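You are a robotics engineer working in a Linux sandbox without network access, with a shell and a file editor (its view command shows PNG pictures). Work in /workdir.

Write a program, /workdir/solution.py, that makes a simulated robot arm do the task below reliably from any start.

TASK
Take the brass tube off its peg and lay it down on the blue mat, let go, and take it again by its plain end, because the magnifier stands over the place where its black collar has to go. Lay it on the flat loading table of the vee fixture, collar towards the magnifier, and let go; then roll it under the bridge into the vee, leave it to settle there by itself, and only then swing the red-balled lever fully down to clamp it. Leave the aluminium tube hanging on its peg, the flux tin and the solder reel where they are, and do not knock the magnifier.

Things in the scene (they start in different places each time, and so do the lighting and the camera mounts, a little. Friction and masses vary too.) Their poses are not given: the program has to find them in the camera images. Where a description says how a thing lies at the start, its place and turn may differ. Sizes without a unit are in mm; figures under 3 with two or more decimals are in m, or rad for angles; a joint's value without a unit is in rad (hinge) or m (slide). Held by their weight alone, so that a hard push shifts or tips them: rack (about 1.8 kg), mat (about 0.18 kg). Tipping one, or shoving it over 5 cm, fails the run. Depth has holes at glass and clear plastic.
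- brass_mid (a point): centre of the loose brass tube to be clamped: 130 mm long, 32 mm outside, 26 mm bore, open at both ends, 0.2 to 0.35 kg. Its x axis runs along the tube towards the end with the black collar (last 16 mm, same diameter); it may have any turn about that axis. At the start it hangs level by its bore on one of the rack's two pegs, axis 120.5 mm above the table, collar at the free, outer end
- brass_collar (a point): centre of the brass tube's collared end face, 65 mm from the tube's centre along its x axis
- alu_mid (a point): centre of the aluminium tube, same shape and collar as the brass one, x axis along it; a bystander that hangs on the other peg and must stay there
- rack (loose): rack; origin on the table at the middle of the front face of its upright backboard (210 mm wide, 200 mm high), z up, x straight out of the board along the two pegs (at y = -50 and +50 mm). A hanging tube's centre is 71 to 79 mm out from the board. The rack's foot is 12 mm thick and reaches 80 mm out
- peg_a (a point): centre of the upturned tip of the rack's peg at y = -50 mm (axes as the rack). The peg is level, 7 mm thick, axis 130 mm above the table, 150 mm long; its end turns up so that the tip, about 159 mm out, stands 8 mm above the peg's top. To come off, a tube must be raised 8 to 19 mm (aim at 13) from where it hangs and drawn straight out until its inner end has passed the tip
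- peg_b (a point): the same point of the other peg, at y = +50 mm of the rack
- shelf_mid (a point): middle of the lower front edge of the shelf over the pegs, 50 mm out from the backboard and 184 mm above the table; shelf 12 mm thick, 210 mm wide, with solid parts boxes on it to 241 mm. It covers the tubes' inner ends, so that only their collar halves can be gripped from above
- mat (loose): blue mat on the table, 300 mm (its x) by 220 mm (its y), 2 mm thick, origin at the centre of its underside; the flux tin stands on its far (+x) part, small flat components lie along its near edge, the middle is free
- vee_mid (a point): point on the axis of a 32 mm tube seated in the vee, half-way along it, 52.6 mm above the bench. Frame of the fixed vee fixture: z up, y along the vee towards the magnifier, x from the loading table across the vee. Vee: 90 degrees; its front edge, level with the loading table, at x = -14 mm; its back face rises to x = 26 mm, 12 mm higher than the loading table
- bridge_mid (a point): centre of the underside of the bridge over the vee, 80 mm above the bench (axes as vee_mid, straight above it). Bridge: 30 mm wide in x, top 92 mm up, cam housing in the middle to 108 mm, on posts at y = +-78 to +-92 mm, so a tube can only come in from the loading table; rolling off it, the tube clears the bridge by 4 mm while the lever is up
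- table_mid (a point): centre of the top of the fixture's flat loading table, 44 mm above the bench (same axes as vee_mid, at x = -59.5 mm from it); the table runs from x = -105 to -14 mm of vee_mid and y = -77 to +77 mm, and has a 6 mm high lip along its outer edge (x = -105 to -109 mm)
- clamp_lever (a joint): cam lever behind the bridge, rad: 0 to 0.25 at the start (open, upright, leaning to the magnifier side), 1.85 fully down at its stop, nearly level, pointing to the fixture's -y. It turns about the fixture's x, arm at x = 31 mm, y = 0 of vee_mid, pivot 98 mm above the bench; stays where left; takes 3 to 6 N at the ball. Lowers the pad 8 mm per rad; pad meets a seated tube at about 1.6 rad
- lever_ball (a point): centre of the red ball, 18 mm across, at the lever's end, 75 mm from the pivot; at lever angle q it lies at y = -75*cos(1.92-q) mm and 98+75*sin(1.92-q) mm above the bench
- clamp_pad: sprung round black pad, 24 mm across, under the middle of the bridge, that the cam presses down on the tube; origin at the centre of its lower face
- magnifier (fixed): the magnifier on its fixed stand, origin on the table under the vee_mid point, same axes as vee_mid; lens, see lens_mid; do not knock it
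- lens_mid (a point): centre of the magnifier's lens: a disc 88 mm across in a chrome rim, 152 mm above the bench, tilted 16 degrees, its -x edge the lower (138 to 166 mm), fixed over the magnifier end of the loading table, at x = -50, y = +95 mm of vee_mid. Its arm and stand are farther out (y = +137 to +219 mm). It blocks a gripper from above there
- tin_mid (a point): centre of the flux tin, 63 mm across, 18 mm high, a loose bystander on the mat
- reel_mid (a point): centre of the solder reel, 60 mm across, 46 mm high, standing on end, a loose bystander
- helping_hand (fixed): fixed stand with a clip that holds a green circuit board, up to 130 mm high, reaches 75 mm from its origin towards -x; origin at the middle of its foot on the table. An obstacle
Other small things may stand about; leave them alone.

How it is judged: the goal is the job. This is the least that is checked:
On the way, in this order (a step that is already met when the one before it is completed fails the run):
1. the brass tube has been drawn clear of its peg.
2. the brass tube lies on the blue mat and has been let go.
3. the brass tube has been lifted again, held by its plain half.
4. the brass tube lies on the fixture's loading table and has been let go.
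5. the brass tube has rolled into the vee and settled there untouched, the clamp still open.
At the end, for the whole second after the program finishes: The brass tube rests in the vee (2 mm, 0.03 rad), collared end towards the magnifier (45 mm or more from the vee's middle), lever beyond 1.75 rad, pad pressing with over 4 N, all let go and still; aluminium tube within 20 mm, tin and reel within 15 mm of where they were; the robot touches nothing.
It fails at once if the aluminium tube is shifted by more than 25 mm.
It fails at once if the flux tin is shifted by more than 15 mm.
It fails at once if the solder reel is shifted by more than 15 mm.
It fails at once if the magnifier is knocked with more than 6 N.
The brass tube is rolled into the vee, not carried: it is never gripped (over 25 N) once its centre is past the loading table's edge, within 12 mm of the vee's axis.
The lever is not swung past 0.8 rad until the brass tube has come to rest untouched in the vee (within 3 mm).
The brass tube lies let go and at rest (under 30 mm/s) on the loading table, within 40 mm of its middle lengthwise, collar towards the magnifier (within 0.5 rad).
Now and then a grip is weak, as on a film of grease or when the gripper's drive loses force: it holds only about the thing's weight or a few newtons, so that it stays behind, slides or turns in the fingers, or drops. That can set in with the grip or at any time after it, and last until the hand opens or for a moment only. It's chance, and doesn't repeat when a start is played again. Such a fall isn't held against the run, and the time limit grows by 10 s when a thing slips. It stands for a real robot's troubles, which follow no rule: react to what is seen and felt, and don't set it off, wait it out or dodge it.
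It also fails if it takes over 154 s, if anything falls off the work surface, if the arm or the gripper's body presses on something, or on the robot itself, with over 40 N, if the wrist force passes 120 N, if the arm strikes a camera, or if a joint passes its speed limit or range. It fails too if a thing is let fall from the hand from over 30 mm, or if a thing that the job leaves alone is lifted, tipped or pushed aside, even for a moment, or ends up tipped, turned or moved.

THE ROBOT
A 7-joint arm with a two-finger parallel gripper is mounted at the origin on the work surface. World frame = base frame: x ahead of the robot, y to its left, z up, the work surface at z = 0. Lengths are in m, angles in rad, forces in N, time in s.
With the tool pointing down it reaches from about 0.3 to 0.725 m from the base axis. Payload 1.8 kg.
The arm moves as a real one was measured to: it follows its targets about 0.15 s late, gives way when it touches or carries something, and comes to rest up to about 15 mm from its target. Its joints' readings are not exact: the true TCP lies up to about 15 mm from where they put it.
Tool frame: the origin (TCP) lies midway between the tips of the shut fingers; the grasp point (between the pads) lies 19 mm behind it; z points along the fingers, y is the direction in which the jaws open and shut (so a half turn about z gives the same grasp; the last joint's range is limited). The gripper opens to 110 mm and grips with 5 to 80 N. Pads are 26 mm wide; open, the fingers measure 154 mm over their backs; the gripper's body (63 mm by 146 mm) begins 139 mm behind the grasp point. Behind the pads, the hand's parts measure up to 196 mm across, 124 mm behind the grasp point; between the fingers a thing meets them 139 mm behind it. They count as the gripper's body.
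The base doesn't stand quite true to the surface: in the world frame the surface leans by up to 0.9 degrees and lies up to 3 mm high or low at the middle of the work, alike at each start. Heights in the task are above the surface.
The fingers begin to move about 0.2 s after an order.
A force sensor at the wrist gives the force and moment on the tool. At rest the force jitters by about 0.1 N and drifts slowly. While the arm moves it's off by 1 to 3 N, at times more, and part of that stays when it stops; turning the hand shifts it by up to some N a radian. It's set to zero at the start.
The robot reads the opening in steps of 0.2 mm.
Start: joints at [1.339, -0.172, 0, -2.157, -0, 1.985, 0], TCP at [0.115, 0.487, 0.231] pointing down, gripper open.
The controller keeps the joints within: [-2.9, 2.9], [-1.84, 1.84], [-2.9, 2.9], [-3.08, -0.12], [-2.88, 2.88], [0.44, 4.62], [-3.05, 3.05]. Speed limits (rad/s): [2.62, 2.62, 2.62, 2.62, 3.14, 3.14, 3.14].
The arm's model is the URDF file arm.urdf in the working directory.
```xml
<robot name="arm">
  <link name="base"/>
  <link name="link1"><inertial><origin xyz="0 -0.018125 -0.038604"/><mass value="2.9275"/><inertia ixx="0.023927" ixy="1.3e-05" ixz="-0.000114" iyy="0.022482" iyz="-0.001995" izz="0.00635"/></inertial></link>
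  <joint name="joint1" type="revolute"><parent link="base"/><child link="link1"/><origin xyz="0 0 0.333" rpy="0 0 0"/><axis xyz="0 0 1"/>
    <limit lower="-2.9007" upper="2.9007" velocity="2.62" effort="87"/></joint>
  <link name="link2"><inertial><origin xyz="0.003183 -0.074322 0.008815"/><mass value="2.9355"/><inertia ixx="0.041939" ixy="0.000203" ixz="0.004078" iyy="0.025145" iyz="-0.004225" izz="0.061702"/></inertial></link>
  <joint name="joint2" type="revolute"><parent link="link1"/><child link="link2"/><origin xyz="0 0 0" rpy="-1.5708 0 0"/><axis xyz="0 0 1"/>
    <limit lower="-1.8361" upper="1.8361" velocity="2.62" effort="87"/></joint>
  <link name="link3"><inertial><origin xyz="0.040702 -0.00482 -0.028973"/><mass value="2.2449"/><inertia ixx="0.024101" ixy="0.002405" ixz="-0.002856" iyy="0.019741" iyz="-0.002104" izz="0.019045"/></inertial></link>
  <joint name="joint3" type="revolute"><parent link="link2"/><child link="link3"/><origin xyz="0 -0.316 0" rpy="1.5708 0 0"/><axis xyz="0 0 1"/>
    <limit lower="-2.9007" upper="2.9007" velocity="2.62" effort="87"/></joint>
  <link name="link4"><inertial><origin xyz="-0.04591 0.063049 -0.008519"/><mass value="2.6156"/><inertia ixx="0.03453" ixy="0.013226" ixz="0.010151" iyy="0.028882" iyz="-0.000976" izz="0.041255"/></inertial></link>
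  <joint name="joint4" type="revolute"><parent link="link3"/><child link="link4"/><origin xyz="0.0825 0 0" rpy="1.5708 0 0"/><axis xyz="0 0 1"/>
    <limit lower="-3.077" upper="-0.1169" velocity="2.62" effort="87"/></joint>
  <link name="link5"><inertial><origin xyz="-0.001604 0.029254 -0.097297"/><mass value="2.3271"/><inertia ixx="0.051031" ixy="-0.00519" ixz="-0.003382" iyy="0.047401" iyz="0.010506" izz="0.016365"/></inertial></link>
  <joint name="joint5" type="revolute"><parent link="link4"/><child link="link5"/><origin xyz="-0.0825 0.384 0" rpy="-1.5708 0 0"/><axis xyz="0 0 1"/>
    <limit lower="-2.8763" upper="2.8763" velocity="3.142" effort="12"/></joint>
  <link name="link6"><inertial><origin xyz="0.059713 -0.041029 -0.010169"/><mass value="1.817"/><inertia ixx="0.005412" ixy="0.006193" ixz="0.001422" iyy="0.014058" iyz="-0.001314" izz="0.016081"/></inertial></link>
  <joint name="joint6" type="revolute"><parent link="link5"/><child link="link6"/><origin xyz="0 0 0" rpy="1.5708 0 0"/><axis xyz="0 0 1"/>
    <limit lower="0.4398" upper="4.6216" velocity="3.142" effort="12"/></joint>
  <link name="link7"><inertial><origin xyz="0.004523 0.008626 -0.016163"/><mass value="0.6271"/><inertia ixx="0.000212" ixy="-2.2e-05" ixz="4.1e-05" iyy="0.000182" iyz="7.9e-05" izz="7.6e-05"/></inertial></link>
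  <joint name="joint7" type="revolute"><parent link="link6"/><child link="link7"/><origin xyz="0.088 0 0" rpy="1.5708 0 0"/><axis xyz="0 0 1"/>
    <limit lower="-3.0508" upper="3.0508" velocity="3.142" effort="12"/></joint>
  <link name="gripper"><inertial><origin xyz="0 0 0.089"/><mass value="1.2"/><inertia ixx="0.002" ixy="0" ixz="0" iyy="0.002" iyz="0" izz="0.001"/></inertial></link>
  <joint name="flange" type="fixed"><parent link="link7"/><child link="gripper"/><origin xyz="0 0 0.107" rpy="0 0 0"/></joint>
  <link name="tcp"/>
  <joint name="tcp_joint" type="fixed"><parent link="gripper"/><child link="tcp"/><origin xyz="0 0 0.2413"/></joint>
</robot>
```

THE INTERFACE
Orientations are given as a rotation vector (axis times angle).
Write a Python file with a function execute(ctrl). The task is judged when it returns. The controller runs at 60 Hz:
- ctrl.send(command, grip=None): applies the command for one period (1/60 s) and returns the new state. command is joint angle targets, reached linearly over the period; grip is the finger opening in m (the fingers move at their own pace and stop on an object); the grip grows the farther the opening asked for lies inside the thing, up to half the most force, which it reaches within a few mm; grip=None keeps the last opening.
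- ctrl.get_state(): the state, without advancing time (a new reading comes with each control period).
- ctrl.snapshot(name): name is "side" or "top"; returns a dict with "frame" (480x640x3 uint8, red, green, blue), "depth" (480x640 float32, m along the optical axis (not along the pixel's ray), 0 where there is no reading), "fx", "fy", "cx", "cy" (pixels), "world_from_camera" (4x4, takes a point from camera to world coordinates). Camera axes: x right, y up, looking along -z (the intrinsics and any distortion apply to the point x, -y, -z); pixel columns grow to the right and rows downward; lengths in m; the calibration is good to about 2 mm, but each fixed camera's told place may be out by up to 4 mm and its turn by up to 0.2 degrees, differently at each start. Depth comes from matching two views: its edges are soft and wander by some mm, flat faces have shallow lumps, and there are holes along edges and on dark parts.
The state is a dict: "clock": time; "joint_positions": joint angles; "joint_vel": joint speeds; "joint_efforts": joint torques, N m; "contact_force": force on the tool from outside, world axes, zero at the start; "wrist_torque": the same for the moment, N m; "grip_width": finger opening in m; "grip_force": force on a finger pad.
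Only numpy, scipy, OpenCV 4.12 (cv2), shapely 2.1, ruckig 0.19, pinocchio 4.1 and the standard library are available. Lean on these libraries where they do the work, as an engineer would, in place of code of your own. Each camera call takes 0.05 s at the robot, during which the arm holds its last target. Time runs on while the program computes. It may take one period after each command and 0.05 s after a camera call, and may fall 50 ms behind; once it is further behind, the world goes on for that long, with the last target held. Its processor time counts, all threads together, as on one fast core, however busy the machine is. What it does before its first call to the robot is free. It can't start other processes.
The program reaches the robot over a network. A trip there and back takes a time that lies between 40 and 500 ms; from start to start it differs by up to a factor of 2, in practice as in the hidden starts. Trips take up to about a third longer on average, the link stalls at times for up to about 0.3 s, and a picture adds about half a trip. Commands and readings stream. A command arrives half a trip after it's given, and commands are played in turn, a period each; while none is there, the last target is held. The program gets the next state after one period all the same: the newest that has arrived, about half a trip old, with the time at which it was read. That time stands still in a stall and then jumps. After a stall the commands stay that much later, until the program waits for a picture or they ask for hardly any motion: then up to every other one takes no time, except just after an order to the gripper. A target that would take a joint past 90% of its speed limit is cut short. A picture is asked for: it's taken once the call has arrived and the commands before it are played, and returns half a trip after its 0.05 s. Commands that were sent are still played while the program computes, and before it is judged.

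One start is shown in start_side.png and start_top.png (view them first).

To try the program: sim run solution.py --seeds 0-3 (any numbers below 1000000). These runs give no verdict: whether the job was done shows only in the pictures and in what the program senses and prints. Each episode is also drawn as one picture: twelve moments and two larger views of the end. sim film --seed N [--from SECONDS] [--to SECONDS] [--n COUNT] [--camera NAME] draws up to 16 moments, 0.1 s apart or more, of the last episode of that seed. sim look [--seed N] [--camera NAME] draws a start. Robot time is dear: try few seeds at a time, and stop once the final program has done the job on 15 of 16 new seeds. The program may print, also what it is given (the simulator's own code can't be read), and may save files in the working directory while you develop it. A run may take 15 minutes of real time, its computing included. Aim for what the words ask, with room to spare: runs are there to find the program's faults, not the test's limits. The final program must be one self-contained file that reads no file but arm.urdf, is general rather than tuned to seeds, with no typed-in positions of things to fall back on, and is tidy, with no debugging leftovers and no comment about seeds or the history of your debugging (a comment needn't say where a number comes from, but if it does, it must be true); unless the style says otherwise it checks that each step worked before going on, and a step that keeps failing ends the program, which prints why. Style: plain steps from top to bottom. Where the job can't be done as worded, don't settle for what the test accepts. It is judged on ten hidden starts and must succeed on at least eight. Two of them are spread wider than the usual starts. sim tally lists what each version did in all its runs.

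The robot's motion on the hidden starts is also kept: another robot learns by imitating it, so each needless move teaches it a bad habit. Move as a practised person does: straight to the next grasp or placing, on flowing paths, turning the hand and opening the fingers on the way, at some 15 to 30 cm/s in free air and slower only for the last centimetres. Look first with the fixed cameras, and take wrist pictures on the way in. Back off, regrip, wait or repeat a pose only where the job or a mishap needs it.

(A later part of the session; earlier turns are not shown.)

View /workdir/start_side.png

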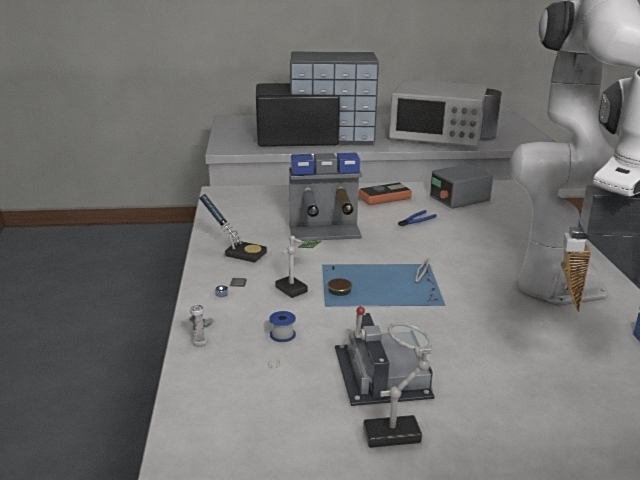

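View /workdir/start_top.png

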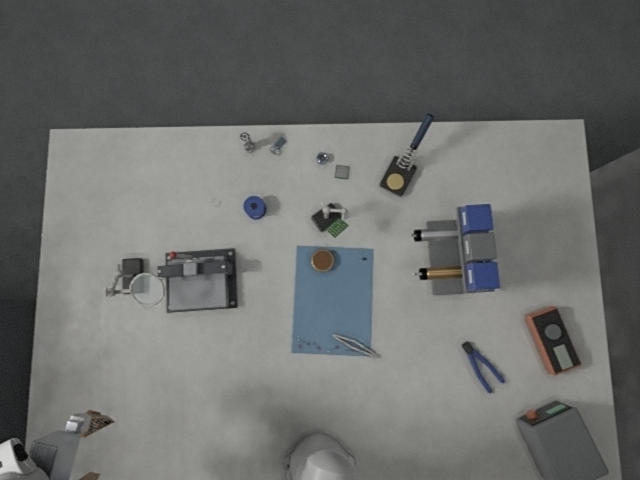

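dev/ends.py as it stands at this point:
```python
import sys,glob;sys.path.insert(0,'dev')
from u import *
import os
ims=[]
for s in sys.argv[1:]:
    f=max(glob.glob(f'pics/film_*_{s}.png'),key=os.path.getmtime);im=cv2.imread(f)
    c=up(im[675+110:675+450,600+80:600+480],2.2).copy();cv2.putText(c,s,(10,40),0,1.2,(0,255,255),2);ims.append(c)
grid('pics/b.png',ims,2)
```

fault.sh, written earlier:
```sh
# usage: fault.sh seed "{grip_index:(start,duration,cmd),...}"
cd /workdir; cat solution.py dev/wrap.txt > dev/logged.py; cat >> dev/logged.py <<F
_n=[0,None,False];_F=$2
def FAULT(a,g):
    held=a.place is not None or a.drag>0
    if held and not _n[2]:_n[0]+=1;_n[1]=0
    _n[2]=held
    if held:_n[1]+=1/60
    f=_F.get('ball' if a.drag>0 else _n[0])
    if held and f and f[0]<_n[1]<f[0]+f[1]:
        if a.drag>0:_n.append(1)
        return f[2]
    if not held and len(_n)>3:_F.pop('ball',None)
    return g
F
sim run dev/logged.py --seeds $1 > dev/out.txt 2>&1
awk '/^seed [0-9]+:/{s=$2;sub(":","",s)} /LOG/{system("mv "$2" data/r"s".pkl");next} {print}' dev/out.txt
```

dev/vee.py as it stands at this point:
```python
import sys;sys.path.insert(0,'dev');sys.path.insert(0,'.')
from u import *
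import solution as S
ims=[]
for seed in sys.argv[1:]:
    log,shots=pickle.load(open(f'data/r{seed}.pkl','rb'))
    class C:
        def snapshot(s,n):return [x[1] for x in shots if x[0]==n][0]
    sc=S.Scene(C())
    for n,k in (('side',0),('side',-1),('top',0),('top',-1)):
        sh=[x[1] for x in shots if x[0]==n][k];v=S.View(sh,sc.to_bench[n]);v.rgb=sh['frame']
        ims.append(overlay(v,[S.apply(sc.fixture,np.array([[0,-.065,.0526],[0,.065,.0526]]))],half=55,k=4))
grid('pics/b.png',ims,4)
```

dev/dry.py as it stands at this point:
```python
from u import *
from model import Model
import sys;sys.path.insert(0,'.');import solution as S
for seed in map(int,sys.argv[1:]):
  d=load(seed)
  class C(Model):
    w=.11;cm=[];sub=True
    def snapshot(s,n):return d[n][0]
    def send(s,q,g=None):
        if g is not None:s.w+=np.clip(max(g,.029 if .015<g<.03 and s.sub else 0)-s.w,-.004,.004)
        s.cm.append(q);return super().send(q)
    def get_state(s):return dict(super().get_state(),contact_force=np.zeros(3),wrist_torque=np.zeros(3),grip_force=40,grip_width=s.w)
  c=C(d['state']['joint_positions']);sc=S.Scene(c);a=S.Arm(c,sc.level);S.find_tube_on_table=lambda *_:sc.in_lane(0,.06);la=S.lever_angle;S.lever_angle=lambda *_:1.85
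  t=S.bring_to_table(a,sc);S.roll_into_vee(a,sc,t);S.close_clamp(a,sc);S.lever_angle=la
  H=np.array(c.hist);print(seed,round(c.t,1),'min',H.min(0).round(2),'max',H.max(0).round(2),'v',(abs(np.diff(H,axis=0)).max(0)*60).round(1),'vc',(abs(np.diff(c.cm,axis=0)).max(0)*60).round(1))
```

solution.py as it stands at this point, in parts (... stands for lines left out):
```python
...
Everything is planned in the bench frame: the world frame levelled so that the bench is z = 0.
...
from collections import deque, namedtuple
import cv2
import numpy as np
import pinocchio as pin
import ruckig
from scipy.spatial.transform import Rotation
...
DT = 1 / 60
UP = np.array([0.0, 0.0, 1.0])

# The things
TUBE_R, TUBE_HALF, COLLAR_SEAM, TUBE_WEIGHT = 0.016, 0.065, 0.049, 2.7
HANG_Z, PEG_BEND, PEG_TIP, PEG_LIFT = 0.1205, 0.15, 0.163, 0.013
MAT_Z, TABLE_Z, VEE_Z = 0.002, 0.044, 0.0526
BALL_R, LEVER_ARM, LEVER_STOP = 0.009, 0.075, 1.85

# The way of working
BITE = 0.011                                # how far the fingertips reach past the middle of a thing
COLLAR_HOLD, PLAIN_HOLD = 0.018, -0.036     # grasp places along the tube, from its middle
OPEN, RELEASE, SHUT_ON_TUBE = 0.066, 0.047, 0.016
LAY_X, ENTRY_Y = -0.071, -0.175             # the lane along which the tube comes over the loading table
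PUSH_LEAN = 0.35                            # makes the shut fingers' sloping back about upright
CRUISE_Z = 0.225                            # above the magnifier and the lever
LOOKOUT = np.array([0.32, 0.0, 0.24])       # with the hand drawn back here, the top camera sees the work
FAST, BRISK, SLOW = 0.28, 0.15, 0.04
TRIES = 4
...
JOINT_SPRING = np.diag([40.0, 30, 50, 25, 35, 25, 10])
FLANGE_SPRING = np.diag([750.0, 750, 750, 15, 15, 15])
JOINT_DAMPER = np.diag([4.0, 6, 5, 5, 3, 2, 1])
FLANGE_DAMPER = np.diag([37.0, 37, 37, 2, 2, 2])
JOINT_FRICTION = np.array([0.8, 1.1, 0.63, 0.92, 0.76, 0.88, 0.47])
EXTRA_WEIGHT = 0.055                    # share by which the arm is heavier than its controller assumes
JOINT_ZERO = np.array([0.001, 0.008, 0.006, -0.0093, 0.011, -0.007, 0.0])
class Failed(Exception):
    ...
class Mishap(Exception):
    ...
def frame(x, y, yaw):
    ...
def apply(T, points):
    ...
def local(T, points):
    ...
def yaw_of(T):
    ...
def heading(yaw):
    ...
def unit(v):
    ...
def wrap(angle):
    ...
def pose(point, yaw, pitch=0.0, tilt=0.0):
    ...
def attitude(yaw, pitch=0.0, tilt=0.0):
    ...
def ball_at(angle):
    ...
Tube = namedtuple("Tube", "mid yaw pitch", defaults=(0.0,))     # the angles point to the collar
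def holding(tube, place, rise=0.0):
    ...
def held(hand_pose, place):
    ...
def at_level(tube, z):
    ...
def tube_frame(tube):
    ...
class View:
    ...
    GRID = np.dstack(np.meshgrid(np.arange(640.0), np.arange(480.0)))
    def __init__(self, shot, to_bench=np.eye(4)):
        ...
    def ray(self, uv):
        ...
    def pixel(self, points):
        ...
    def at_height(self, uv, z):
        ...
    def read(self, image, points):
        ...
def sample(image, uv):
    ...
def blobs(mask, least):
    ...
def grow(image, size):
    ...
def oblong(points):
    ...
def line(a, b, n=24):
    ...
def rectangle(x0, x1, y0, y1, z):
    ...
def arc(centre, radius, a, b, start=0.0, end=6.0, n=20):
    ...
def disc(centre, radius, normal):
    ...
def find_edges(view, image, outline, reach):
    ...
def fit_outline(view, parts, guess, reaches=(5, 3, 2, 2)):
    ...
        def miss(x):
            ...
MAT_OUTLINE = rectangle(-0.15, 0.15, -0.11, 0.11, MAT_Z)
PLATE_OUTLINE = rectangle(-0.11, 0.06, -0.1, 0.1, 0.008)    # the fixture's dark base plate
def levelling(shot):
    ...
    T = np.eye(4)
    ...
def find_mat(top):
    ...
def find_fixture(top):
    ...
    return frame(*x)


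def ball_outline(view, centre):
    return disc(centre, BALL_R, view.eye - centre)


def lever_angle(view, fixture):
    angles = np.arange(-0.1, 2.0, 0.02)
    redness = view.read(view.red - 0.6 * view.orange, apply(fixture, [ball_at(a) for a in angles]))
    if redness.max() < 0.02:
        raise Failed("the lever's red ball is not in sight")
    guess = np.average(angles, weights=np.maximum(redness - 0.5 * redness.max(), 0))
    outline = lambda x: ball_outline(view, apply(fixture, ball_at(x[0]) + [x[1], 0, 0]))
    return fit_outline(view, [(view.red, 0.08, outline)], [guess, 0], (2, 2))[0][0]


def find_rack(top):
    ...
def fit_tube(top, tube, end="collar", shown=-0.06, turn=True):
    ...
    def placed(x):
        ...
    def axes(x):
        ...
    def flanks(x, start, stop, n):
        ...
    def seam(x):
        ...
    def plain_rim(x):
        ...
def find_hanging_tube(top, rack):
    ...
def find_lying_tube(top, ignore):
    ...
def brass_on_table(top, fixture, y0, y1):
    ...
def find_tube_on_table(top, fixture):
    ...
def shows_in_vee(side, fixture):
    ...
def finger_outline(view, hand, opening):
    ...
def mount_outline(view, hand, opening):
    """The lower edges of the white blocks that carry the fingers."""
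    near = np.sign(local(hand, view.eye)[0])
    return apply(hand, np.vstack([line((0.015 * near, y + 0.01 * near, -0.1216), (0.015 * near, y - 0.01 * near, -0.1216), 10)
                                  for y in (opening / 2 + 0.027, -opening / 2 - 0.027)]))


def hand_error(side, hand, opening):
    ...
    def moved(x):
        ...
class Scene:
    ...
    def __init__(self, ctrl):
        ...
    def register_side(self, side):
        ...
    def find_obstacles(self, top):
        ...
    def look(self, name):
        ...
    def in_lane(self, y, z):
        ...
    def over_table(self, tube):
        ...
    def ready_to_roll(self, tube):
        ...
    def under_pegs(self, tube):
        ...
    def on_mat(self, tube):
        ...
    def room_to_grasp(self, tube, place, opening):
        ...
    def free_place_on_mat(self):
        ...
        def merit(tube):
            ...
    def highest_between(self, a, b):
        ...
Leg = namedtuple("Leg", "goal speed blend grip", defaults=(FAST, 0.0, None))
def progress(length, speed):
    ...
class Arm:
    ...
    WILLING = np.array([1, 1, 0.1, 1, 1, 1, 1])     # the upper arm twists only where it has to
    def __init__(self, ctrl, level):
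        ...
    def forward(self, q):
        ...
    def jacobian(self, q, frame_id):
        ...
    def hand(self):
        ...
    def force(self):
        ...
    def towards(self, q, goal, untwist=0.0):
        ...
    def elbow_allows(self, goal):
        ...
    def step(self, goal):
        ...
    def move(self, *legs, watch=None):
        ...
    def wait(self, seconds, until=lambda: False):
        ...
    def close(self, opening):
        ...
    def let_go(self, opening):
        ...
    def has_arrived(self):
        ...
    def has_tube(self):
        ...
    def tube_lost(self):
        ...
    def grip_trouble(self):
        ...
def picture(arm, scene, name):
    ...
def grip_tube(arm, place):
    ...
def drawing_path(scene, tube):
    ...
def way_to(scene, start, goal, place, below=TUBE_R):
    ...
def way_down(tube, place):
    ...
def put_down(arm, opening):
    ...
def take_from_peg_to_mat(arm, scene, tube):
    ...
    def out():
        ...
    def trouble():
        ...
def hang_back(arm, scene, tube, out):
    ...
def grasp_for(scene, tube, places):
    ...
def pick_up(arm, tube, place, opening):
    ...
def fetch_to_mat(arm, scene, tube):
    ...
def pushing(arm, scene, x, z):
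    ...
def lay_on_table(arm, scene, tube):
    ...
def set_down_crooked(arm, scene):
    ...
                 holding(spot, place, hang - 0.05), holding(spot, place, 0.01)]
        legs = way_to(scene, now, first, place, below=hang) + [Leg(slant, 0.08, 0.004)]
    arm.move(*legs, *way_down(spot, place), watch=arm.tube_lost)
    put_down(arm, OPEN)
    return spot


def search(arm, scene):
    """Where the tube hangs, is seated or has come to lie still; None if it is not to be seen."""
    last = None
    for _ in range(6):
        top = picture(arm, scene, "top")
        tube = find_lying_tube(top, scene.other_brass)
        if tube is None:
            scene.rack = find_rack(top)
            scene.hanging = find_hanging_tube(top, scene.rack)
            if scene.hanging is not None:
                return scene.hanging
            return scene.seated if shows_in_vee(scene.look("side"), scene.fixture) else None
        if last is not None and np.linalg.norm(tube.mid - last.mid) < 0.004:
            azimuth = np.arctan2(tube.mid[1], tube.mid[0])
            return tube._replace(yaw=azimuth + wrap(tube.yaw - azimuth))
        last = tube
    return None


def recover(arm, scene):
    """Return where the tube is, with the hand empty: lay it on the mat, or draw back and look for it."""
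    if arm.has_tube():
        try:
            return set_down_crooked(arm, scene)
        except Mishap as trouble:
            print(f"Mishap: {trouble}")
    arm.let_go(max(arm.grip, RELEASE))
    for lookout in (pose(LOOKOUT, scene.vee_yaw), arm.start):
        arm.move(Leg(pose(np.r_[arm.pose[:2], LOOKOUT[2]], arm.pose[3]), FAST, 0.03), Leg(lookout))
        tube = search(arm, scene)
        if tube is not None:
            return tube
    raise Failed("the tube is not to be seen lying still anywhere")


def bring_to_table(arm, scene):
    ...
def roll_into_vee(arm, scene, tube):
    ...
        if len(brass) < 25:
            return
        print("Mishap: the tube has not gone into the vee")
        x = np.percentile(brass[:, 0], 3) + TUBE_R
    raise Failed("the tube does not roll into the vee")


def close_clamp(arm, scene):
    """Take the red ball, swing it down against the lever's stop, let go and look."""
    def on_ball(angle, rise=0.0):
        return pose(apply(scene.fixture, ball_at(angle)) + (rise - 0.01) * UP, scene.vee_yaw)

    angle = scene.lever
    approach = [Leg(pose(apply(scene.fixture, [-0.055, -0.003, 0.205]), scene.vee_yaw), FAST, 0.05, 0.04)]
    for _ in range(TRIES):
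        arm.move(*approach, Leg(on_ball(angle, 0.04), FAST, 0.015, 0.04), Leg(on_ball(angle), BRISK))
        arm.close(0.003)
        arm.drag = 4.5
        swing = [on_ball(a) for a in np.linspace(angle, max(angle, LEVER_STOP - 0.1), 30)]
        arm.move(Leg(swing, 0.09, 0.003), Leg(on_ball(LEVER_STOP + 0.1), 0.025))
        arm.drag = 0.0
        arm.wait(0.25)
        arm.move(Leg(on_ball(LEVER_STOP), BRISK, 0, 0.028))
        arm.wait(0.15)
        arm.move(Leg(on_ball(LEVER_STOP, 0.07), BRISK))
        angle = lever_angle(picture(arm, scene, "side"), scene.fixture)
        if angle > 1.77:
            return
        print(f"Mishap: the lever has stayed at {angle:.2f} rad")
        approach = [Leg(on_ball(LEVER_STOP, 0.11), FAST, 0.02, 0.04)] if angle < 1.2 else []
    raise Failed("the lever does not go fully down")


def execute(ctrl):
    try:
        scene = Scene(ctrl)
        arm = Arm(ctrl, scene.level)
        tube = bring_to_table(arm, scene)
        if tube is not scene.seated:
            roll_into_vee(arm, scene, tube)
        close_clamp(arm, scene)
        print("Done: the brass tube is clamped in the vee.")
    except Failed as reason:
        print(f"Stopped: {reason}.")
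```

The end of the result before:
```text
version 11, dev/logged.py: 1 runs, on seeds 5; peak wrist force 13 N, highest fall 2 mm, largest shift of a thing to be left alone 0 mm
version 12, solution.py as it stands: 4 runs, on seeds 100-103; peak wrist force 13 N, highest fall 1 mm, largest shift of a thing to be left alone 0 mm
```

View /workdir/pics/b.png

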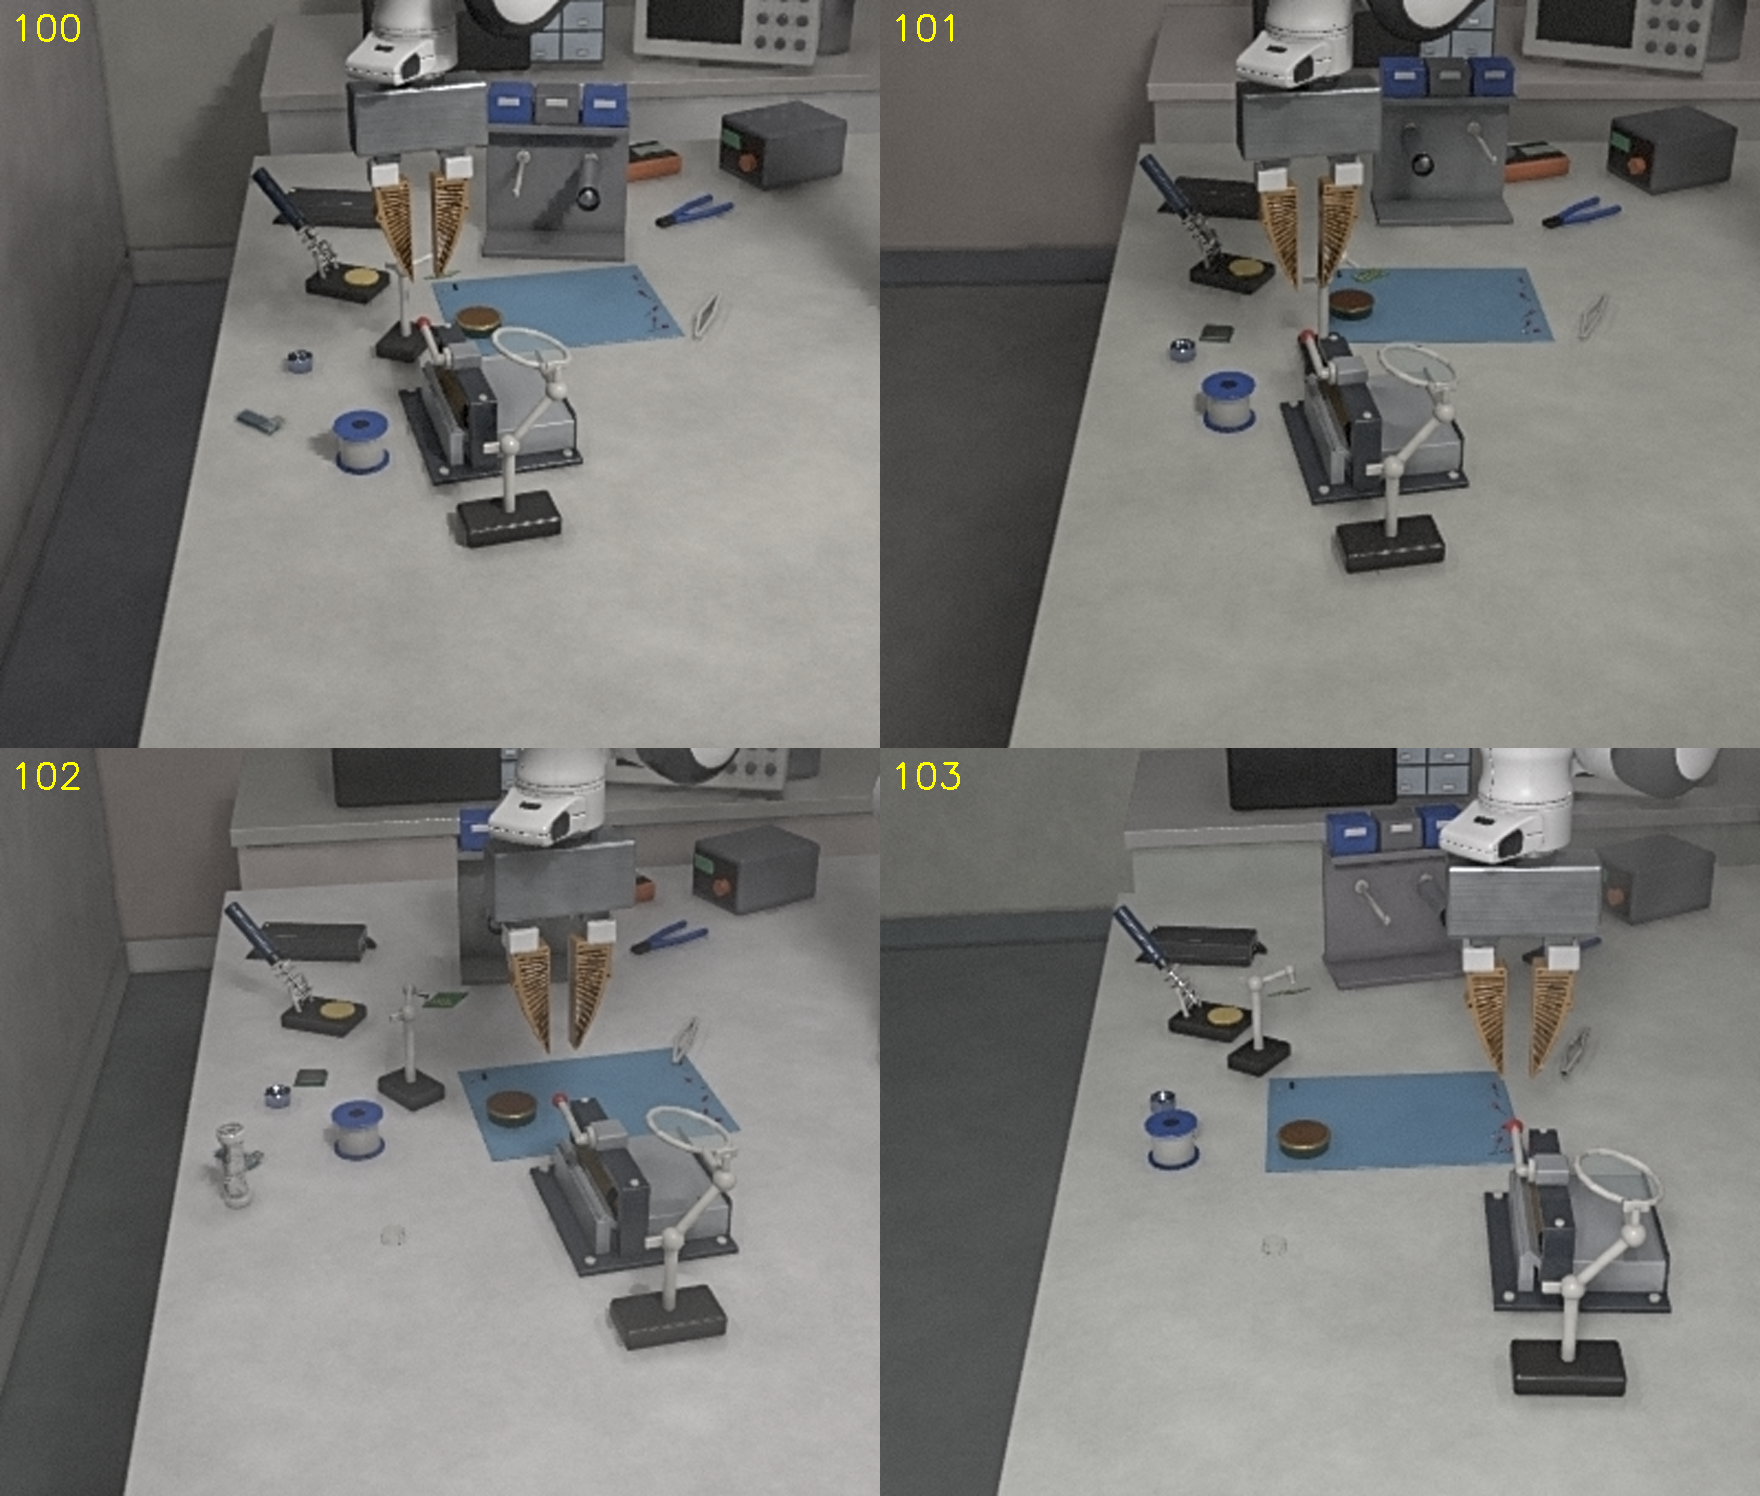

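```bash
cd /workdir && sim run solution.py --seeds 104-107 | grep -v drawn; python dev/ends.py 104 105 106 107; sim tally | tail -1
```

View /workdir/pics/b.png

```text
seed 104: ran (37.01 s, 0.14 s of it while the program computed)
  peaks (forces smoothed over 0.04 s; joint_speed as a share of its limit): {'wrist_N': 12.61, 'joint_speed': 0.46}
  printed:
    Done: the brass tube is clamped in the vee.
seed 105: ran (60.22 s, 0.14 s of it while the program computed)
  peaks (forces smoothed over 0.04 s; joint_speed as a share of its limit): {'wrist_N': 20.76, 'joint_speed': 0.41}
  printed:
    Mishap: the tube slips in the fingers
    Mishap: the lever has stayed at 1.40 rad
    Mishap: the lever has stayed at 1.42 rad
    Mishap: the lever has stayed at 1.41 rad
    Mishap: the lever has stayed at 1.41 rad
    Stopped: the lever does not go fully down.
seed 106: ran (37.41 s, 0.13 s of it while the program computed)
  peaks (forces smoothed over 0.04 s; joint_speed as a share of its limit): {'wrist_N': 11.55, 'joint_speed': 0.43}
  printed:
    Done: the brass tube is clamped in the vee.
seed 107: ran (37.81 s, 0.12 s of it while the program computed)
  peaks (forces smoothed over 0.04 s; joint_speed as a share of its limit): {'wrist_N': 11.58, 'joint_speed': 0.45}
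  printed:
    Done: the brass tube is clamped in the vee.
4 run
version 12, solution.py as it stands: 8 runs, on seeds 100-107; peak wrist force 21 N, highest fall 1 mm, largest shift of a thing to be left alone 0 mm
```

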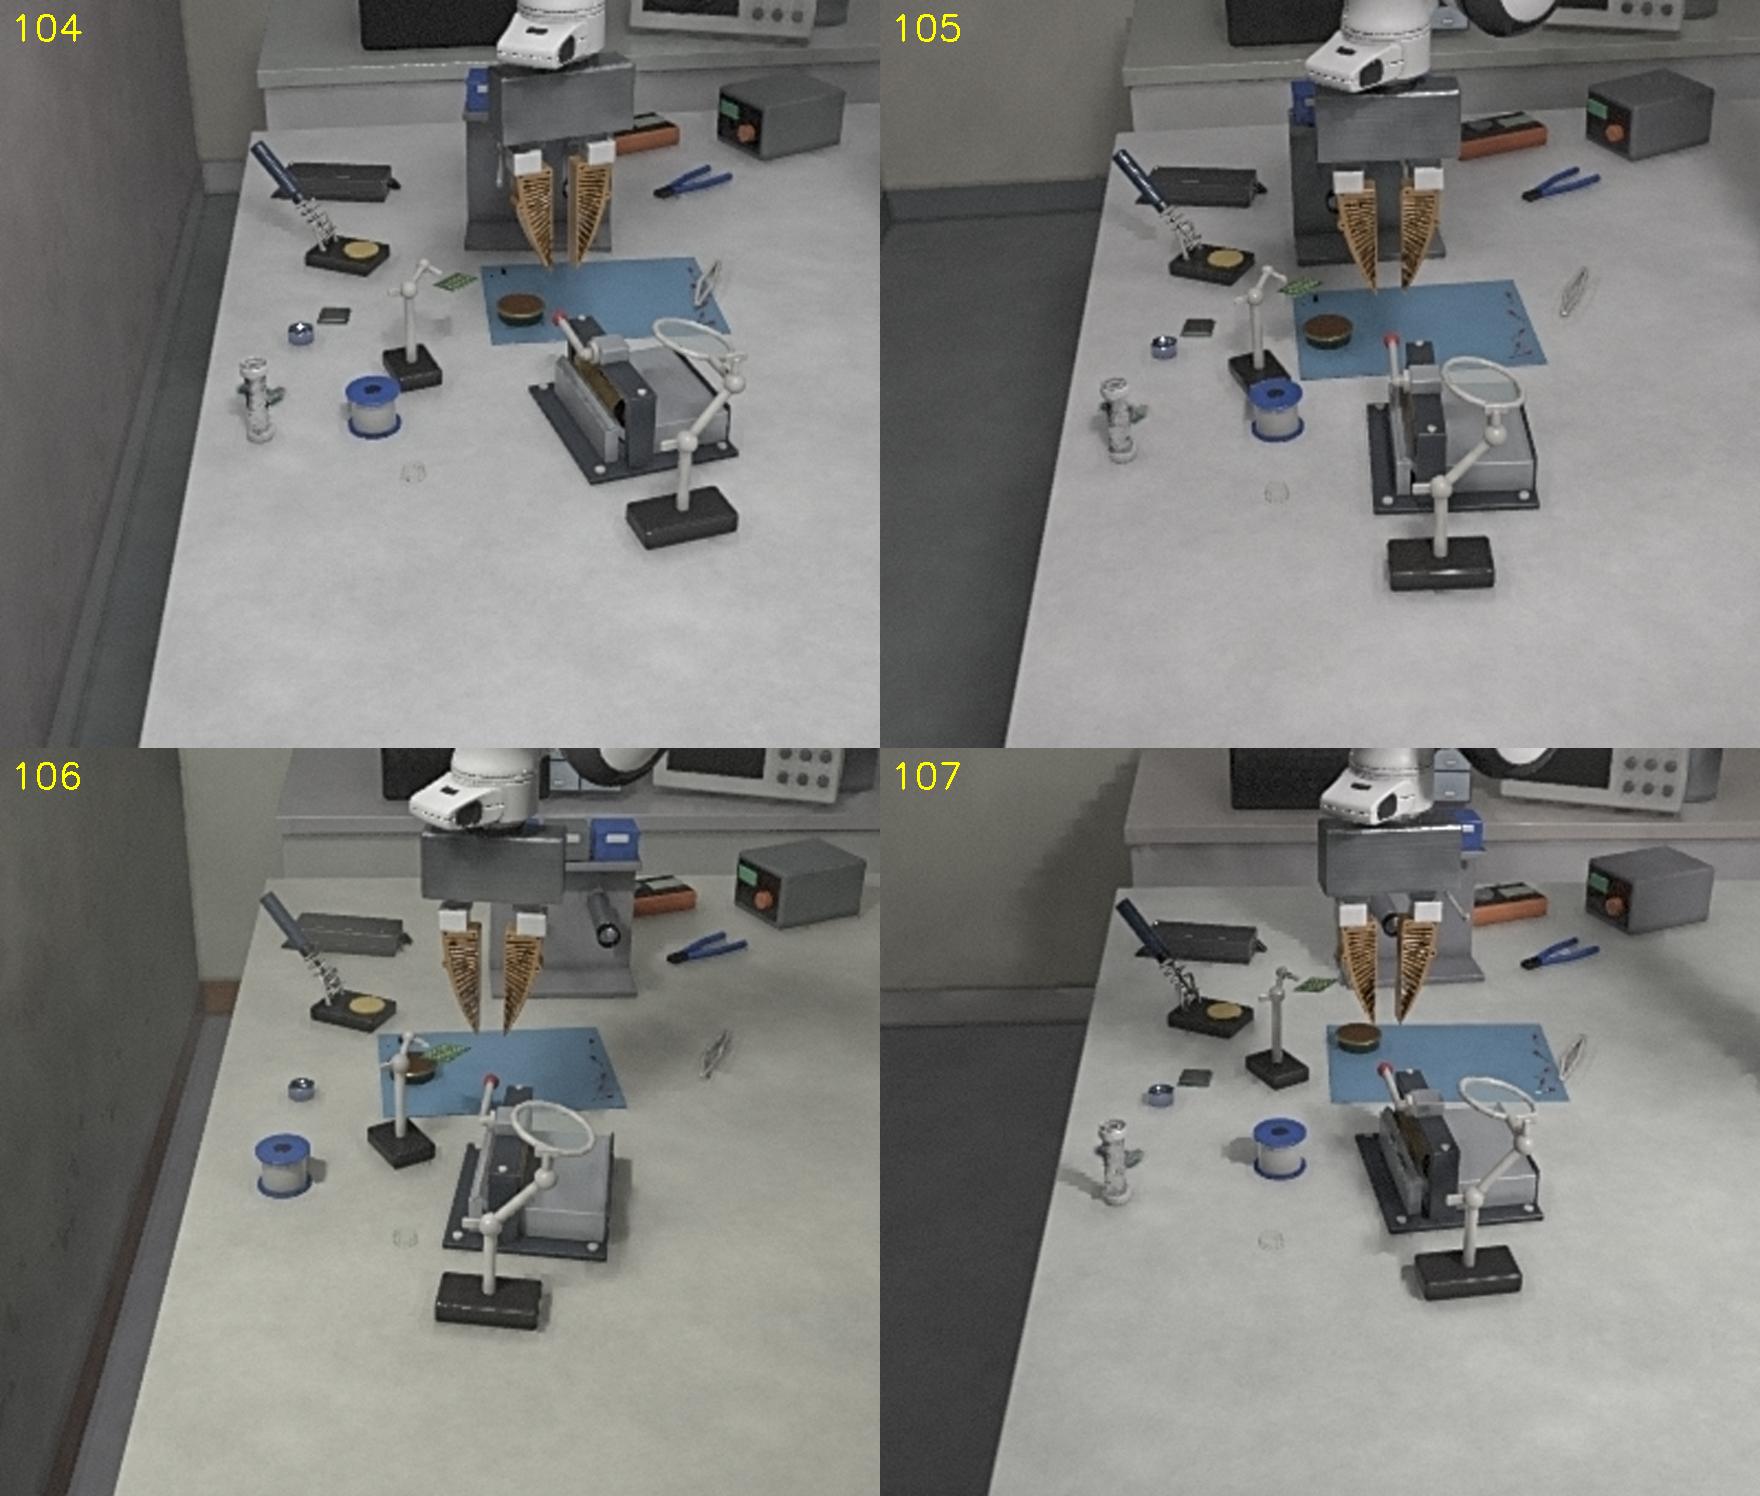

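```bash
cd /workdir && python - <<'E'
s=open('solution.py').read()
def rep(a,b):
    global s
    assert s.count(a)==1,(s.count(a),a);s=s.replace(a,b)
rep('''def lever_angle(view, fixture):
    angles = np.arange(-0.1, 2.0, 0.02)
''','''def lever_angle(view, fixture, least=-0.1):
    """To the side camera a raised and a lowered ball can look alike, so it needs a `least` angle."""
    angles = np.arange(least, 2.05, 0.02)
''')
rep('''    guess = np.average(angles, weights=np.maximum(redness - 0.5 * redness.max(), 0))
''','''    near_peak = abs(angles - angles[redness.argmax()]) < 0.3
    guess = np.average(angles, weights=near_peak * np.maximum(redness - 0.5 * redness.max(), 0))
''')
rep('''    return apply(hand, np.vstack([line((0.015 * near, y + 0.01 * near, -0.1216), (0.015 * near, y - 0.01 * near, -0.1216), 10)
                                  for y in (opening / 2 + 0.027, -opening / 2 - 0.027)]))
''','''    middles = [np.array([0.015 * near, side * (opening / 2 + 0.027), -0.1216]) for side in (1, -1)]
    return apply(hand, np.vstack([line(m + [0, 0.01 * near, 0], m - [0, 0.01 * near, 0], 10) for m in middles]))
''')
rep('''def search(arm, scene):''','''def draw_back(arm, lookout):
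    arm.move(Leg(pose(np.r_[arm.pose[:2], LOOKOUT[2]], arm.pose[3]), FAST, 0.03), Leg(lookout))


def search(arm, scene):''')
rep('''        arm.move(Leg(pose(np.r_[arm.pose[:2], LOOKOUT[2]], arm.pose[3]), FAST, 0.03), Leg(lookout))
        tube''','''        draw_back(arm, lookout)
        tube''')
a=s.index("def close_clamp");b=s.index("def execute")
s=s[:a]+'''def on_ball(scene, angle, rise=0.0):
    return pose(apply(scene.fixture, ball_at(angle)) + (rise - 0.01) * UP, scene.vee_yaw)


def swing_lever(arm, scene, angle):
    """Close on the red ball, swing it from `angle` against the lever's stop, and let go."""
    def ball_lost():
        return "the ball has left the fingers" if arm.state["grip_width"] < SHUT_ON_BALL + 0.002 else None

    arm.close(SHUT_ON_BALL)
    swing = [on_ball(scene, a) for a in np.linspace(angle, max(angle, LEVER_STOP - 0.1), 30)]
    arm.drag = LEVER_FORCE
    try:
        arm.move(Leg(swing, 0.09, 0.003), Leg(on_ball(scene, LEVER_STOP + 0.1), 0.025), watch=ball_lost)
    finally:
        arm.drag = 0.0
    arm.wait(0.25)
    arm.move(Leg(on_ball(scene, LEVER_STOP), BRISK, 0, 0.028))
    arm.wait(0.15)


def close_clamp(arm, scene):
    """Swing the lever down and see that it has got there; if not, take it again where it stands."""
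    angle = scene.lever
    over_table = [Leg(pose(apply(scene.fixture, [-0.055, -0.003, 0.205]), scene.vee_yaw), FAST, 0.05, 0.04)]
    approach = over_table
    for _ in range(TRIES):
        arm.move(*approach, Leg(on_ball(scene, angle, 0.04), FAST, 0.015, 0.04), Leg(on_ball(scene, angle), BRISK))
        try:
            swing_lever(arm, scene, angle)
        except Mishap as trouble:
            print(f"Mishap: {trouble}")
            arm.let_go(0.04)
            draw_back(arm, pose(LOOKOUT, scene.vee_yaw))
            angle, approach = lever_angle(picture(arm, scene, "top"), scene.fixture), over_table
            continue
        arm.move(Leg(on_ball(scene, LEVER_STOP, 0.07), BRISK))
        angle, approach = lever_angle(picture(arm, scene, "side"), scene.fixture, least=1.1), []
        if angle > 1.77:
            return
        print(f"Mishap: the lever has stayed at {angle:.2f} rad")
    raise Failed("the lever does not go fully down")


'''+s[b:]
rep("BALL_R, LEVER_ARM, LEVER_STOP = 0.009, 0.075, 1.85","BALL_R, LEVER_ARM, LEVER_STOP, LEVER_FORCE = 0.009, 0.075, 1.85, 4.5")
rep("OPEN, RELEASE, SHUT_ON_TUBE = 0.066, 0.047, 0.016","OPEN, RELEASE, SHUT_ON_TUBE, SHUT_ON_BALL = 0.066, 0.047, 0.016, 0.003")
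open('solution.py','w').write(s)
import sys;sys.path.insert(0,'.');import pickle,solution as S
for seed in range(8):
    log,shots=pickle.load(open(f'data/r{seed}.pkl','rb'))
    class C:
        def snapshot(s,n):return [x[1] for x in shots if x[0]==n][0]
    sc=S.Scene(C());print(seed,round(sc.lever,2),round(S.lever_angle(S.View([x[1] for x in shots if x[0]=='side'][-1],sc.to_bench['side']),sc.fixture,1.1),3))
E
sed -i 's/S.lever_angle=lambda \*_:1.85/S.lever_angle=lambda *_,**k:1.85/; s/max(g,.029 if .015<g<.03 and s.sub else 0)/max(g,.029 if .015<g<.03 and s.sub else .012 if g>.001 else 0)/' dev/dry.py; python dev/dry.py 1 && sh dev/fault.sh 105 "{'ball':(0.6,0.35,0.03)}"
```

```text
0 0.19 1.854
1 0.12 1.849
2 0.11 1.86
3 0.14 1.896
4 0.12 1.897
5 0.05 1.865
6 0.03 1.812
7 -0.03 1.799
1 27.4 min [-0.63 -0.84 -0.11 -2.94 -0.16  1.85 -2.41] max [ 1.34  0.34  0.03 -1.89  0.    3.05 -0.  ] v [0.9 0.7 0.1 1.  0.3 0.9 1. ] vc [0.9 0.8 0.3 1.  0.6 1.  1. ]
seed 105: ran (44.25 s, 0.25 s of it while the program computed)
  peaks (forces smoothed over 0.04 s; joint_speed as a share of its limit): {'wrist_N': 13.04, 'joint_speed': 0.41}
  printed:
    5.8 hand_error [-0.1 -0.  -4.1] | trk [-1.   0.6  0.2] F [ 0.1  0.7 -0.3] w 66.0 0
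    7.5 close  | trk [-0.7  0.3  0.2] F [-0.2  0.   0.5] w 29.1 40
    12.5 let_go z 7.0 | trk [-0.5  0.9 -0. ] F [-0.7  0.3  1.8] w 29.1 40
    15.1 close  | trk [-0.7  0.  -0.1] F [-0.1  0.   0.3] w 29.1 40
    19.1 let_go z 48.6 | trk [-0.1  1.6 -0. ] F [-0.2 -0.2  1.4] w 29.1 40
    21.6 brass_on_table 588 | trk [ 0.1  0.8 -0.1] F [-0.6  0.3 -0.4] w 0.5 0
    21.6 find_tube_on_table (array([-75.6,   2.6,  60. ]), np.float64(0.009), 'lean -0.35') | trk [ 0.1  0.8 -0.1] F [-0.6  0.3 -0.4] w 0.5 0
    26.1 brass_on_table 0 | trk [0.2 0.8 0.1] F [-0.8 -0.7 -0.1] w 0.5 0
    29.0 close  | trk [-2.4  1.1  0.1] F [-3.3 -0.8  2.5] w 12.7 40
    Mishap: the ball has left the fingers
    31.6 let_go z 105.7 | trk [ -0.1   0.6 -10.5] F [ 0.1 -0.1 -1. ] w 22.9 0
    34.8 lever_angle 0.737 | trk [-0.8  1.3  0.6] F [-0.6 -1.3  0.1] w 40.0 0
    38.4 close  | trk [-2.1  0.8  0.2] F [-3.9 -0.   3.3] w 12.7 40
    42.7 lever_angle 1.886 | trk [-0.1 -0.6  0.6] F [0.  0.4 0.2] w 28.0 0
    Done: the brass tube is clamped in the vee.
seed 105 drawn, picture: /workdir/pics/film_38_105.png
1 run
```

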